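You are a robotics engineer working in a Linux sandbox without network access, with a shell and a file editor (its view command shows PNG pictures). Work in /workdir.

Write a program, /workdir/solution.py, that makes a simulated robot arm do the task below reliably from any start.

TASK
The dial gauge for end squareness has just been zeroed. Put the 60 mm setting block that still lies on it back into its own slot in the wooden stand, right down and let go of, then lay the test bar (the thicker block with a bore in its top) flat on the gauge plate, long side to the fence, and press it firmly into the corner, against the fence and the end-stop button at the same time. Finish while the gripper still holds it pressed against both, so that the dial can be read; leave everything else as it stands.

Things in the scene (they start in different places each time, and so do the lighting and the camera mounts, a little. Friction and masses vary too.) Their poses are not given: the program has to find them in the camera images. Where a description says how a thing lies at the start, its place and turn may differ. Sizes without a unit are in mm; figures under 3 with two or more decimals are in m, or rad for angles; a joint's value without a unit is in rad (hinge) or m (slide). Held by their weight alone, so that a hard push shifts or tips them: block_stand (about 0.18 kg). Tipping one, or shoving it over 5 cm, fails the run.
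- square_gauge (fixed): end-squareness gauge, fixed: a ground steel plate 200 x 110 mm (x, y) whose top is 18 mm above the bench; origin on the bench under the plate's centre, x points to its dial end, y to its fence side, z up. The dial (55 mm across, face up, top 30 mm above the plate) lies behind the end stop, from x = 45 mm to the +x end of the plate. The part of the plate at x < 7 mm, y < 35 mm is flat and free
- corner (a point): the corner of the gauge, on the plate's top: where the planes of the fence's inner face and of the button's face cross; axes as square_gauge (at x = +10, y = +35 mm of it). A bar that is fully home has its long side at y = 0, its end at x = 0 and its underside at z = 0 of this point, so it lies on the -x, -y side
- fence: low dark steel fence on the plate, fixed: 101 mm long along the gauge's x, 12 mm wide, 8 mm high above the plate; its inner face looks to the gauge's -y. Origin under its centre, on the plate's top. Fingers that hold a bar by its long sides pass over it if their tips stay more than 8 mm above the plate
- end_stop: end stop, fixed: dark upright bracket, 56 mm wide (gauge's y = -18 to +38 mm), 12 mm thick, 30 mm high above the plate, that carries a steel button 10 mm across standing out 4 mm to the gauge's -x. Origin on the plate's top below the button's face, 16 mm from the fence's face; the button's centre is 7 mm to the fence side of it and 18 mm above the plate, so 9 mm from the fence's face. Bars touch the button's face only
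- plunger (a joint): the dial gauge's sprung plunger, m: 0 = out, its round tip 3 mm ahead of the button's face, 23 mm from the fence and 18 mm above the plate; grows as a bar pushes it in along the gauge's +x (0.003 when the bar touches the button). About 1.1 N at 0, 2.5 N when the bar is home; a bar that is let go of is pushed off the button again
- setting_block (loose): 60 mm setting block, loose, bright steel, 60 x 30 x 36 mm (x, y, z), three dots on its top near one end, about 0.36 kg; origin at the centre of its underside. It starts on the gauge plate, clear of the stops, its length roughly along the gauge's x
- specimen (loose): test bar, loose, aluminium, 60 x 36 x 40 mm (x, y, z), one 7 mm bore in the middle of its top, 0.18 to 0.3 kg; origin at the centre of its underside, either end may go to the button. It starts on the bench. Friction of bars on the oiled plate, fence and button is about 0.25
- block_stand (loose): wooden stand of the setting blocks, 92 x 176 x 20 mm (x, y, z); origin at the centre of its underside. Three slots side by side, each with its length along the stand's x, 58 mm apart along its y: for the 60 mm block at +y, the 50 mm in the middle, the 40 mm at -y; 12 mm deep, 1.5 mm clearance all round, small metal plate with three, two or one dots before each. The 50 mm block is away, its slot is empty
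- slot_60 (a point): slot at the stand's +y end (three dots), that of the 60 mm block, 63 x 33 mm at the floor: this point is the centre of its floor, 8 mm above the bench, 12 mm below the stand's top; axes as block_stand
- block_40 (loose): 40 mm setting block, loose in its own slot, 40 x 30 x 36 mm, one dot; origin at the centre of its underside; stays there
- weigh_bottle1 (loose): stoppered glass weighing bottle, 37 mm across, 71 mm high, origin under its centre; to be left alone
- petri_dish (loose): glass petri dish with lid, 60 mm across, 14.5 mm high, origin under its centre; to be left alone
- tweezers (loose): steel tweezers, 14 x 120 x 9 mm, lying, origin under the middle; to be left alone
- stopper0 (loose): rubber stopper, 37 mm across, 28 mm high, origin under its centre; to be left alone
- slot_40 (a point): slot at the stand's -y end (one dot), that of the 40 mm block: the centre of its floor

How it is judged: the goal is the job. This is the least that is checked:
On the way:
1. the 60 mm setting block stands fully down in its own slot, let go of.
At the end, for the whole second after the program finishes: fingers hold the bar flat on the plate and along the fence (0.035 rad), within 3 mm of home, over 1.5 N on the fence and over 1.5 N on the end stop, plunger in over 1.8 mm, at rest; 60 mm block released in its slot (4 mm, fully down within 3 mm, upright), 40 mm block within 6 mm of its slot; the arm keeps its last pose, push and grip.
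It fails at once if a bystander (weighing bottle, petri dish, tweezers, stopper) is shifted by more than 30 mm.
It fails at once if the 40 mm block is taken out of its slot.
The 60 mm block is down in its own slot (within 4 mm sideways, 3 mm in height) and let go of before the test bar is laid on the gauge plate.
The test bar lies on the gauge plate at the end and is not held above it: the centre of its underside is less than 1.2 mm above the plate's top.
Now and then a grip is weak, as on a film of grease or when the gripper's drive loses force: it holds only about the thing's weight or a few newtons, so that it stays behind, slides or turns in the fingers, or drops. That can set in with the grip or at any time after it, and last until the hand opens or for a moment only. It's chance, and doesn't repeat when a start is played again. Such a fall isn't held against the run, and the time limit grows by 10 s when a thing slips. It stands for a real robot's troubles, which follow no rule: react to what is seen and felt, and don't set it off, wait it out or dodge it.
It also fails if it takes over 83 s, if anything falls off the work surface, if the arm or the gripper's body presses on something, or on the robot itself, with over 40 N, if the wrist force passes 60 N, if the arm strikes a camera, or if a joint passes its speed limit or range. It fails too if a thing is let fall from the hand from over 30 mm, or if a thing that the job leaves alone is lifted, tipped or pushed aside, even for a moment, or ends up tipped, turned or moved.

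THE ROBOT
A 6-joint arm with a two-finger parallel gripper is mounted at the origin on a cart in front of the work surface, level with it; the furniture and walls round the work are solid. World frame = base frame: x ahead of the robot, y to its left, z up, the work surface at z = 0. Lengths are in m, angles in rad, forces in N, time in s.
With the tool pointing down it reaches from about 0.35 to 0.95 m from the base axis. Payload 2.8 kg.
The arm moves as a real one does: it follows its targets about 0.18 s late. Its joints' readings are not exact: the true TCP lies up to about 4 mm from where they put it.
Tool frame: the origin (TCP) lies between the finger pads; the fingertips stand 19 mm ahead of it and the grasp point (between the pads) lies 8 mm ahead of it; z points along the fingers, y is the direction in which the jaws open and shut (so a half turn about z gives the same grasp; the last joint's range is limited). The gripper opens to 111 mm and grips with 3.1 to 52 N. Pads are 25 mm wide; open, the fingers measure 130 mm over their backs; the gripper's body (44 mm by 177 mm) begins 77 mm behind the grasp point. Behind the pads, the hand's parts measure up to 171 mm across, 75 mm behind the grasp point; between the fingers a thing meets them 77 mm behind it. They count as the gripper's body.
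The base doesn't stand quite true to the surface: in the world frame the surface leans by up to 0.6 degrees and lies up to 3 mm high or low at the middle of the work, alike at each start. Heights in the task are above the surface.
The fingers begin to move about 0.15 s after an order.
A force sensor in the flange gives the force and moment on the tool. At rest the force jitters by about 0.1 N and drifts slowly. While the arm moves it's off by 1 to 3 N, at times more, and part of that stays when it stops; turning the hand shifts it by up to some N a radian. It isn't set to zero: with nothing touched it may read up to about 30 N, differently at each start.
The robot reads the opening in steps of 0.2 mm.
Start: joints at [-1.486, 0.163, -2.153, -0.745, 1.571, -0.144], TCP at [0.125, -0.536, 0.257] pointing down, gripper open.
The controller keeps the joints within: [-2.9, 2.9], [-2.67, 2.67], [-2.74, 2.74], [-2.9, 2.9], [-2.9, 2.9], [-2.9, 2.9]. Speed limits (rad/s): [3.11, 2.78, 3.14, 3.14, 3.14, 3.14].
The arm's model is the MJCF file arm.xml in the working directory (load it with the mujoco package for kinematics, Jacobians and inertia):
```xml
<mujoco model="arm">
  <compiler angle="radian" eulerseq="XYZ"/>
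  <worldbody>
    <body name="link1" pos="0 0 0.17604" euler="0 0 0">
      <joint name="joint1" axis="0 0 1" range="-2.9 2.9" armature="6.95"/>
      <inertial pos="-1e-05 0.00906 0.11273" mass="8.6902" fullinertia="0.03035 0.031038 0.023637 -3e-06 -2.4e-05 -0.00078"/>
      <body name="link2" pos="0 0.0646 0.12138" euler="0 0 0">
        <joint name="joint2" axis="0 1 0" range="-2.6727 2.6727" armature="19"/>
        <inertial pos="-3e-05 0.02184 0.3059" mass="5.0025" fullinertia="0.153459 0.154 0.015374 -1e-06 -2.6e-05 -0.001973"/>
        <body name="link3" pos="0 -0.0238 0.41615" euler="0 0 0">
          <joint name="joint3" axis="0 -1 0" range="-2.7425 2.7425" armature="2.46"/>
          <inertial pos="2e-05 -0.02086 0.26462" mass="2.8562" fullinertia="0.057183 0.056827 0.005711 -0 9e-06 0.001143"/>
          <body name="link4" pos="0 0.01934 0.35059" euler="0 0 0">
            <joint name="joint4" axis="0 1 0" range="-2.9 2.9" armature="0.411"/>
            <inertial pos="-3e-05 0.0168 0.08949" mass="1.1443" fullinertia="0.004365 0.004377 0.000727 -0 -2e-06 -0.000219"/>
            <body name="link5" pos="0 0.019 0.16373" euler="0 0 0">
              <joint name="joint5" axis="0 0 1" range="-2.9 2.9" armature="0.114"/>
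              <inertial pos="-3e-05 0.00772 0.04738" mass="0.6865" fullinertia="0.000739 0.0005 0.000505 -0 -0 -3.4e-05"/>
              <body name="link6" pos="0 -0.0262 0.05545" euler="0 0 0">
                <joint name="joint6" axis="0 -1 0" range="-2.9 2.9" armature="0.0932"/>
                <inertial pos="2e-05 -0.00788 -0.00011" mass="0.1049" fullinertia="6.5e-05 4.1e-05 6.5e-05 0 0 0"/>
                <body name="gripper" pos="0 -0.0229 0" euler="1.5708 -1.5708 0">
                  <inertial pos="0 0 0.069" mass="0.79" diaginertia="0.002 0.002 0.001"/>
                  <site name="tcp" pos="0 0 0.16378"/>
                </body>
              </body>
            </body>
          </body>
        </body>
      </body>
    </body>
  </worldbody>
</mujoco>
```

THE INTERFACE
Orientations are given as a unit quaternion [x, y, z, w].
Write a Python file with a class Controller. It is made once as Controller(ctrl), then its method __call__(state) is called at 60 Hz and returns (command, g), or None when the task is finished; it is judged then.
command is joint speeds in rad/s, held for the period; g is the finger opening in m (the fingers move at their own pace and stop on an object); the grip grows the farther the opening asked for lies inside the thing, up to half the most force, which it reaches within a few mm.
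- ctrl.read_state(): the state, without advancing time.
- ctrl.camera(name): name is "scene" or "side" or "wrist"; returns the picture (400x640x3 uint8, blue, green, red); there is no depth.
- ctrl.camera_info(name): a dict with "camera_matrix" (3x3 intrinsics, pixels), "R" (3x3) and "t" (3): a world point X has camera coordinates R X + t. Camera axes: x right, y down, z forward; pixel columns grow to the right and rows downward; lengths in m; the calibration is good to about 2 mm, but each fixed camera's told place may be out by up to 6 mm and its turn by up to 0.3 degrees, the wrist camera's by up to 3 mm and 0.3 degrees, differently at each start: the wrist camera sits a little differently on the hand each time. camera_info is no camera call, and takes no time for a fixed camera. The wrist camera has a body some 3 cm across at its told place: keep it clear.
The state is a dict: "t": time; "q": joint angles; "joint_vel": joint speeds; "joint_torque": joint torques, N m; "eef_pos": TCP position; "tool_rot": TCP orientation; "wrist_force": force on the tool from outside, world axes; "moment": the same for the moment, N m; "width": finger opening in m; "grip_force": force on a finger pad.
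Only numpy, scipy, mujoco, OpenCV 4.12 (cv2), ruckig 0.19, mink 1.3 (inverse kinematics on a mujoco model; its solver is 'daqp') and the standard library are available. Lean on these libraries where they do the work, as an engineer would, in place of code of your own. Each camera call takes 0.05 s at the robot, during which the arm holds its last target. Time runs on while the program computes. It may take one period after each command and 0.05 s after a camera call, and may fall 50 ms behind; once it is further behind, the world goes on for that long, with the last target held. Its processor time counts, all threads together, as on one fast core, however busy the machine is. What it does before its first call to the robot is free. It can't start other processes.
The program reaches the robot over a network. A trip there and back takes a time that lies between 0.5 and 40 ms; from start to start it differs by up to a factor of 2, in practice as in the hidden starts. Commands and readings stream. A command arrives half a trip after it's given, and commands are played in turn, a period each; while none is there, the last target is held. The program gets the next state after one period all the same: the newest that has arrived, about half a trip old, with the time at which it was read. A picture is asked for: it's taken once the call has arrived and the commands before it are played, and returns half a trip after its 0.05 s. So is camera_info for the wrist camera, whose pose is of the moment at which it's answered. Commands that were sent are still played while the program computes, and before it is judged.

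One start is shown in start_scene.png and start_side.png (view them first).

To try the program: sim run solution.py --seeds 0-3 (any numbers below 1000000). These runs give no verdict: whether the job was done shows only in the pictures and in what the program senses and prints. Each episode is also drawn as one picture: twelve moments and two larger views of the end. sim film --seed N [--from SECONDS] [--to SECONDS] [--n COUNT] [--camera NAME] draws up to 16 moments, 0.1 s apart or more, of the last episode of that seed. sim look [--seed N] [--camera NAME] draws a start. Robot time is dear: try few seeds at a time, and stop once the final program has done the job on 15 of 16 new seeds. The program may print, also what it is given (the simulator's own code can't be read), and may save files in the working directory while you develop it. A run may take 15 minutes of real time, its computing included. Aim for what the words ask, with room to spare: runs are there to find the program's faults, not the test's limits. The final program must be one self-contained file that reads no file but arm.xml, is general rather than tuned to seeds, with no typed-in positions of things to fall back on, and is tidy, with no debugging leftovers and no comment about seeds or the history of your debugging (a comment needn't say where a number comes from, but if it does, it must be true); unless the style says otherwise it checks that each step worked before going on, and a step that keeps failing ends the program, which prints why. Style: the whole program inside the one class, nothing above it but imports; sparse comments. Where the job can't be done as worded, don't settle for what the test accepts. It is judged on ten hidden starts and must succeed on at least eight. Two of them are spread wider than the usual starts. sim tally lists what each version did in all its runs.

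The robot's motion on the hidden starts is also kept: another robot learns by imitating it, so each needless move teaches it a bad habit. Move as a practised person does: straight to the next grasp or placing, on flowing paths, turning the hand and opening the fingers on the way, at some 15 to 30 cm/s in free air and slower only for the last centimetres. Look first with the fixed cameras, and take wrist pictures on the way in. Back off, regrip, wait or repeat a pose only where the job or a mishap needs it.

View /workdir/start_scene.png

View /workdir/start_side.png

```bash
cd /workdir; ls -la; cat arm.xml; sim --help; sim run --help; sim film --help; sim look --help; nproc; python -V
```

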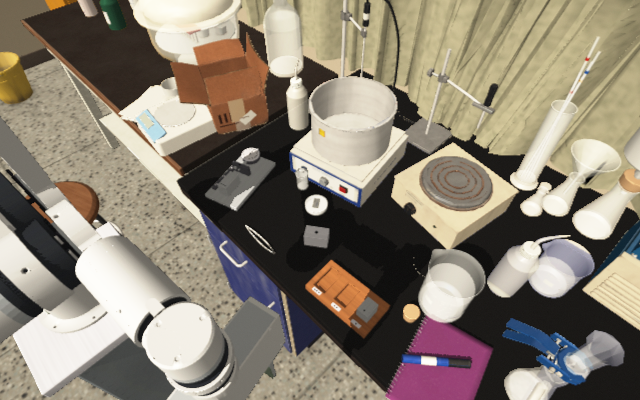

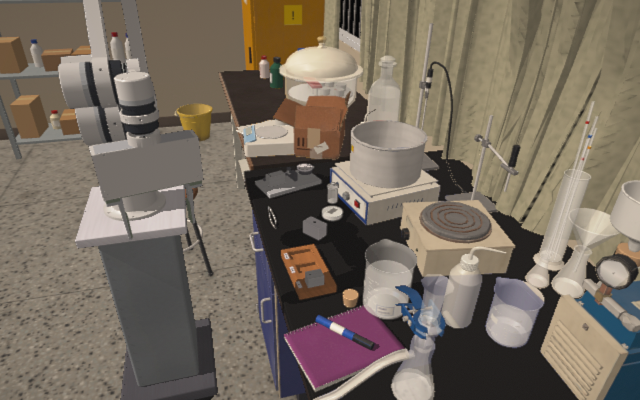

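```text
total 768
drwxr-xr-x  3 agent agent   4096 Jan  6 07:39 .
drwxr-xr-x 23 root  root    4096 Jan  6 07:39 ..
-rw-r--r--  1 agent agent   2086 Jan  1  1970 arm.xml
drwxr-xr-x  2 agent agent   4096 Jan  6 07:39 pics
-rw-r--r--  1 agent agent 407991 Jan  1  1970 start_scene.png
-rw-r--r--  1 agent agent 358356 Jan  1  1970 start_side.png
<mujoco model="arm">
  <compiler angle="radian" eulerseq="XYZ"/>
  <worldbody>
    <body name="link1" pos="0 0 0.17604" euler="0 0 0">
      <joint name="joint1" axis="0 0 1" range="-2.9 2.9" armature="6.95"/>
      <inertial pos="-1e-05 0.00906 0.11273" mass="8.6902" fullinertia="0.03035 0.031038 0.023637 -3e-06 -2.4e-05 -0.00078"/>
      <body name="link2" pos="0 0.0646 0.12138" euler="0 0 0">
        <joint name="joint2" axis="0 1 0" range="-2.6727 2.6727" armature="19"/>
        <inertial pos="-3e-05 0.02184 0.3059" mass="5.0025" fullinertia="0.153459 0.154 0.015374 -1e-06 -2.6e-05 -0.001973"/>
        <body name="link3" pos="0 -0.0238 0.41615" euler="0 0 0">
          <joint name="joint3" axis="0 -1 0" range="-2.7425 2.7425" armature="2.46"/>
          <inertial pos="2e-05 -0.02086 0.26462" mass="2.8562" fullinertia="0.057183 0.056827 0.005711 -0 9e-06 0.001143"/>
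          <body name="link4" pos="0 0.01934 0.35059" euler="0 0 0">
            <joint name="joint4" axis="0 1 0" range="-2.9 2.9" armature="0.411"/>
            <inertial pos="-3e-05 0.0168 0.08949" mass="1.1443" fullinertia="0.004365 0.004377 0.000727 -0 -2e-06 -0.000219"/>
            <body name="link5" pos="0 0.019 0.16373" euler="0 0 0">
              <joint name="joint5" axis="0 0 1" range="-2.9 2.9" armature="0.114"/>
              <inertial pos="-3e-05 0.00772 0.04738" mass="0.6865" fullinertia="0.000739 0.0005 0.000505 -0 -0 -3.4e-05"/>
              <body name="link6" pos="0 -0.0262 0.05545" euler="0 0 0">
                <joint name="joint6" axis="0 -1 0" range="-2.9 2.9" armature="0.0932"/>
                <inertial pos="2e-05 -0.00788 -0.00011" mass="0.1049" fullinertia="6.5e-05 4.1e-05 6.5e-05 0 0 0"/>
                <body name="gripper" pos="0 -0.0229 0" euler="1.5708 -1.5708 0">
                  <inertial pos="0 0 0.069" mass="0.79" diaginertia="0.002 0.002 0.001"/>
                  <site name="tcp" pos="0 0 0.16378"/>
                </body>
              </body>
            </body>
          </body>
        </body>
      </body>
    </body>
  </worldbody>
</mujoco>usage: sim [-h] {run,look,film,tally} ...

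positional arguments:
  {run,look,film,tally}

options:
  -h, --help            show this help message and exit
usage: sim run [-h] [--seeds SEEDS] [--film] program

positional arguments:
  program

options:
  -h, --help     show this help message and exit
  --seeds SEEDS
  --film
usage: sim film [-h] [--seed SEED] [--from START] [--to STOP] [--n N]
                [--camera CAMERA]

options:
  -h, --help       show this help message and exit
  --seed SEED
  --from START
  --to STOP
  --n N
  --camera CAMERA
usage: sim look [-h] [--seed SEED] [--camera CAMERA]

options:
  -h, --help       show this help message and exit
  --seed SEED
  --camera CAMERA
4
Python 3.13.15
```

```bash
cd /workdir; for s in 0 1 2 3; do sim look --seed $s; done; sim look --seed 0 --camera wrist; ls pics; sim tally
```

```text
picture: /workdir/pics/look_1.png
picture: /workdir/pics/look_2.png
picture: /workdir/pics/look_3.png
picture: /workdir/pics/look_4.png
picture: /workdir/pics/look_5.png
look_1.png
look_2.png
look_3.png
look_4.png
look_5.png
no runs yet
```

View /workdir/pics/look_1.png

View /workdir/pics/look_2.png

View /workdir/pics/look_5.png

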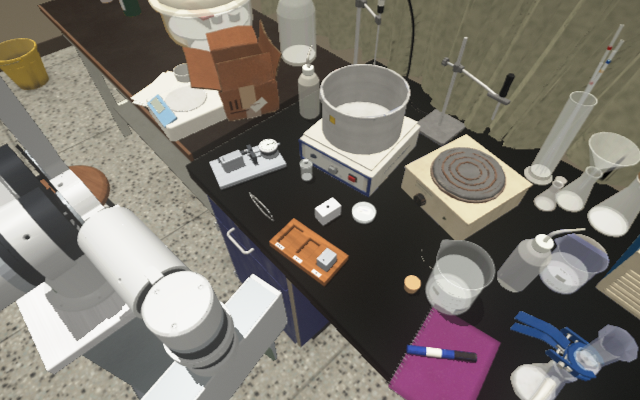

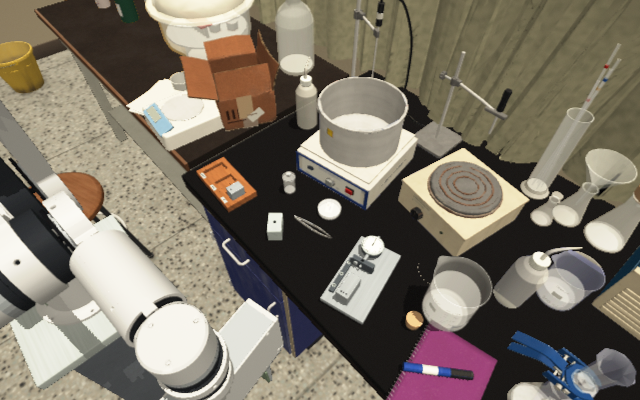

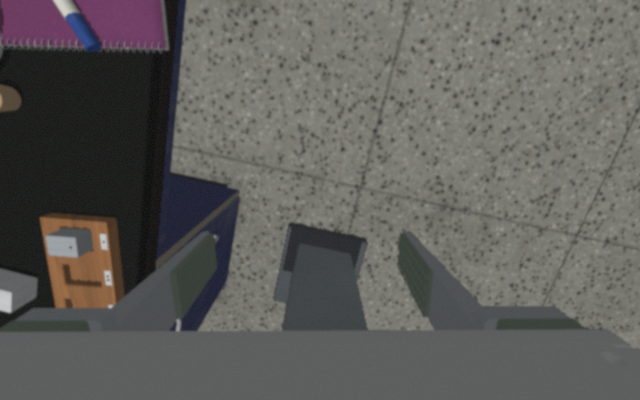

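```bash
cd /workdir; mkdir -p dev/look; for s in $(seq 0 23); do p=$(sim look --seed $s | awk '{print $2}'); mv $p dev/look/scene_$s.png; done
cat > dev/mont.py <<'E'
import cv2,numpy as np
ims=[cv2.resize(cv2.imread(f'dev/look/scene_{s}.png')[120:360,160:460],None,fx=1.5,fy=1.5,interpolation=cv2.INTER_CUBIC) for s in range(24)]
for k in range(2):
    cv2.imwrite(f'dev/m{k}.png',np.vstack([np.hstack(ims[12*k+4*r:12*k+4*r+4]) for r in range(3)]))
E
python dev/mont.py
cat > dev/p0.py <<'E'
import numpy as np, cv2, pickle, time
class Controller:
    def __init__(s,ctrl):
        s.c=ctrl
        print(ctrl.read_state())
        for n in ('scene','side','wrist'):
            print(n,ctrl.camera_info(n))
    def __call__(s,st):
        return None
E
sim run dev/p0.py --seeds 0-1
```

View /workdir/dev/m0.png

View /workdir/dev/m1.png

```text
seed 0: ran (1.32 s)
  peaks (forces smoothed over 0.04 s; joint_speed as a share of its limit): {'wrist_N': 0.02, 'joint_speed': 0.0}
  printed:
    {'t': 0.0, 'q': array([-1.486404  ,  0.16307607, -2.15382345, -0.74449033,  1.57079911,
           -0.14441017]), 'joint_vel': array([ 3.80479683e-04, -3.03553049e-04, -3.08935153e-04, -1.03894209e-04,
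           -6.61586845e-04,  2.37999778e-05]), 'joint_torque': array([ 9.12631911e-03, -2.99756901e+01,  2.23889713e+01, -4.38503475e+00,
           -4.20637646e-04,  5.56075636e-03]), 'eef_pos': array([ 0.12470143, -0.53524572,  0.25684122]), 'tool_rot': array([ 7.83201951e-01, -6.21766880e-01, -5.51852156e-04, -5.88040605e-04]), 'wrist_force': array([  4.10125308,   7.33155815, -12.24520758]), 'moment': array([ 0.25585784, -0.02310859,  0.07253851]), 'grip_force': 0.0, 'width': 0.111033}
    scene {'camera_matrix': array([[384.15175529,   0.        , 316.82697222],
           [  0.        , 384.15175529, 202.75094447],
           [  0.        ,   0.        ,   1.        ]]), 'R': array([[ 0.73517502, -0.67714162, -0.03157402],
           [-0.54456868, -0.56221965, -0.62237772],
           [ 0.40368632,  0.47475077, -0.78207996]]), 't': array([-0.54902169,  0.17720702,  0.92799902])}
    side {'camera_matrix': array([[447.87425104,   0.        , 316.61334956],
           [  0.        , 447.87425104, 202.57444735],
           [  0.        ,   0.        ,   1.        ]]), 'R': array([[ 0.95104534, -0.30783741, -0.0273657 ],
           [-0.17540883, -0.46476296, -0.86788659],
           [ 0.2544494 ,  0.83019968, -0.49600805]]), 't': array([-0.57933517,  0.02632145,  1.40121749])}
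    wrist {'camera_matrix': array([[288.20561022,   0.        , 320.44182022],
           [  0.        , 288.20561022, 198.69822641],
           [  0.        ,   0.        ,   1.        ]]), 'R': array([[-9.74026615e-01, -2.26433372e-01, -2.84195782e-04],
           [-2.18107026e-01,  9.37871269e-01,  2.69864425e-01],
           [-6.08397728e-02,  2.62917118e-01, -9.62898287e-01]]), 't': array([-0.00868316,  0.49415032,  0.55284138])}
seed 1: ran (1.32 s)
  peaks (forces smoothed over 0.04 s; joint_speed as a share of its limit): {'wrist_N': 0.02, 'joint_speed': 0.0}
  printed:
    {'t': 0.0, 'q': array([-1.48639924,  0.16308044, -2.15383009, -0.74449507,  1.57080046,
           -0.14439758]), 'joint_vel': array([-1.63891865e-04,  8.01909264e-05, -1.92830087e-04,  1.90971090e-04,
            8.53229249e-04,  7.10671858e-04]), 'joint_torque': array([ 1.21434842e-02, -2.99939349e+01,  2.23958575e+01, -4.38296851e+00,
            1.49541642e-02,  1.29519857e-02]), 'eef_pos': array([ 0.12470408, -0.53524294,  0.25683672]), 'tool_rot': array([ 7.83199513e-01, -6.21769947e-01, -5.53515141e-04, -5.90777305e-04]), 'wrist_force': array([ 0.93954901, -7.38227963, -3.16819297]), 'moment': array([ 0.02103148, -0.00411989,  0.02633475]), 'grip_force': 0.0, 'width': 0.111033}
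    scene {'camera_matrix': array([[384.15175529,   0.        , 316.82697222],
           [  0.        , 384.15175529, 202.75094447],
           [  0.        ,   0.        ,   1.        ]]), 'R': array([[ 0.73895655, -0.67364527, -0.01205279],
           [-0.52747821, -0.5673034 , -0.63240302],
           [ 0.41917772,  0.47367594, -0.77454577]]), 't': array([-0.56254391,  0.20035483,  0.90579318])}
    side {'camera_matrix': array([[447.87425104,   0.        , 316.61334956],
           [  0.        , 447.87425104, 202.57444735],
           [  0.        ,   0.        ,   1.        ]]), 'R': array([[ 0.95612563, -0.29251983, -0.01599777],
           [-0.16659789, -0.49799704, -0.85102532],
           [ 0.24097493,  0.81635231, -0.52488092]]), 't': array([-0.58309748, -0.00640473,  1.40977131])}
    wrist {'camera_matrix': array([[288.20561022,   0.        , 320.44182022],
           [  0.        , 288.20561022, 198.69822641],
           [  0.        ,   0.        ,   1.        ]]), 'R': array([[-9.74026615e-01, -2.26433372e-01, -2.84195782e-04],
           [-2.18107026e-01,  9.37871269e-01,  2.69864425e-01],
           [-6.08397728e-02,  2.62917118e-01, -9.62898287e-01]]), 't': array([-0.00867856,  0.49415035,  0.55284315])}
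2 run
```

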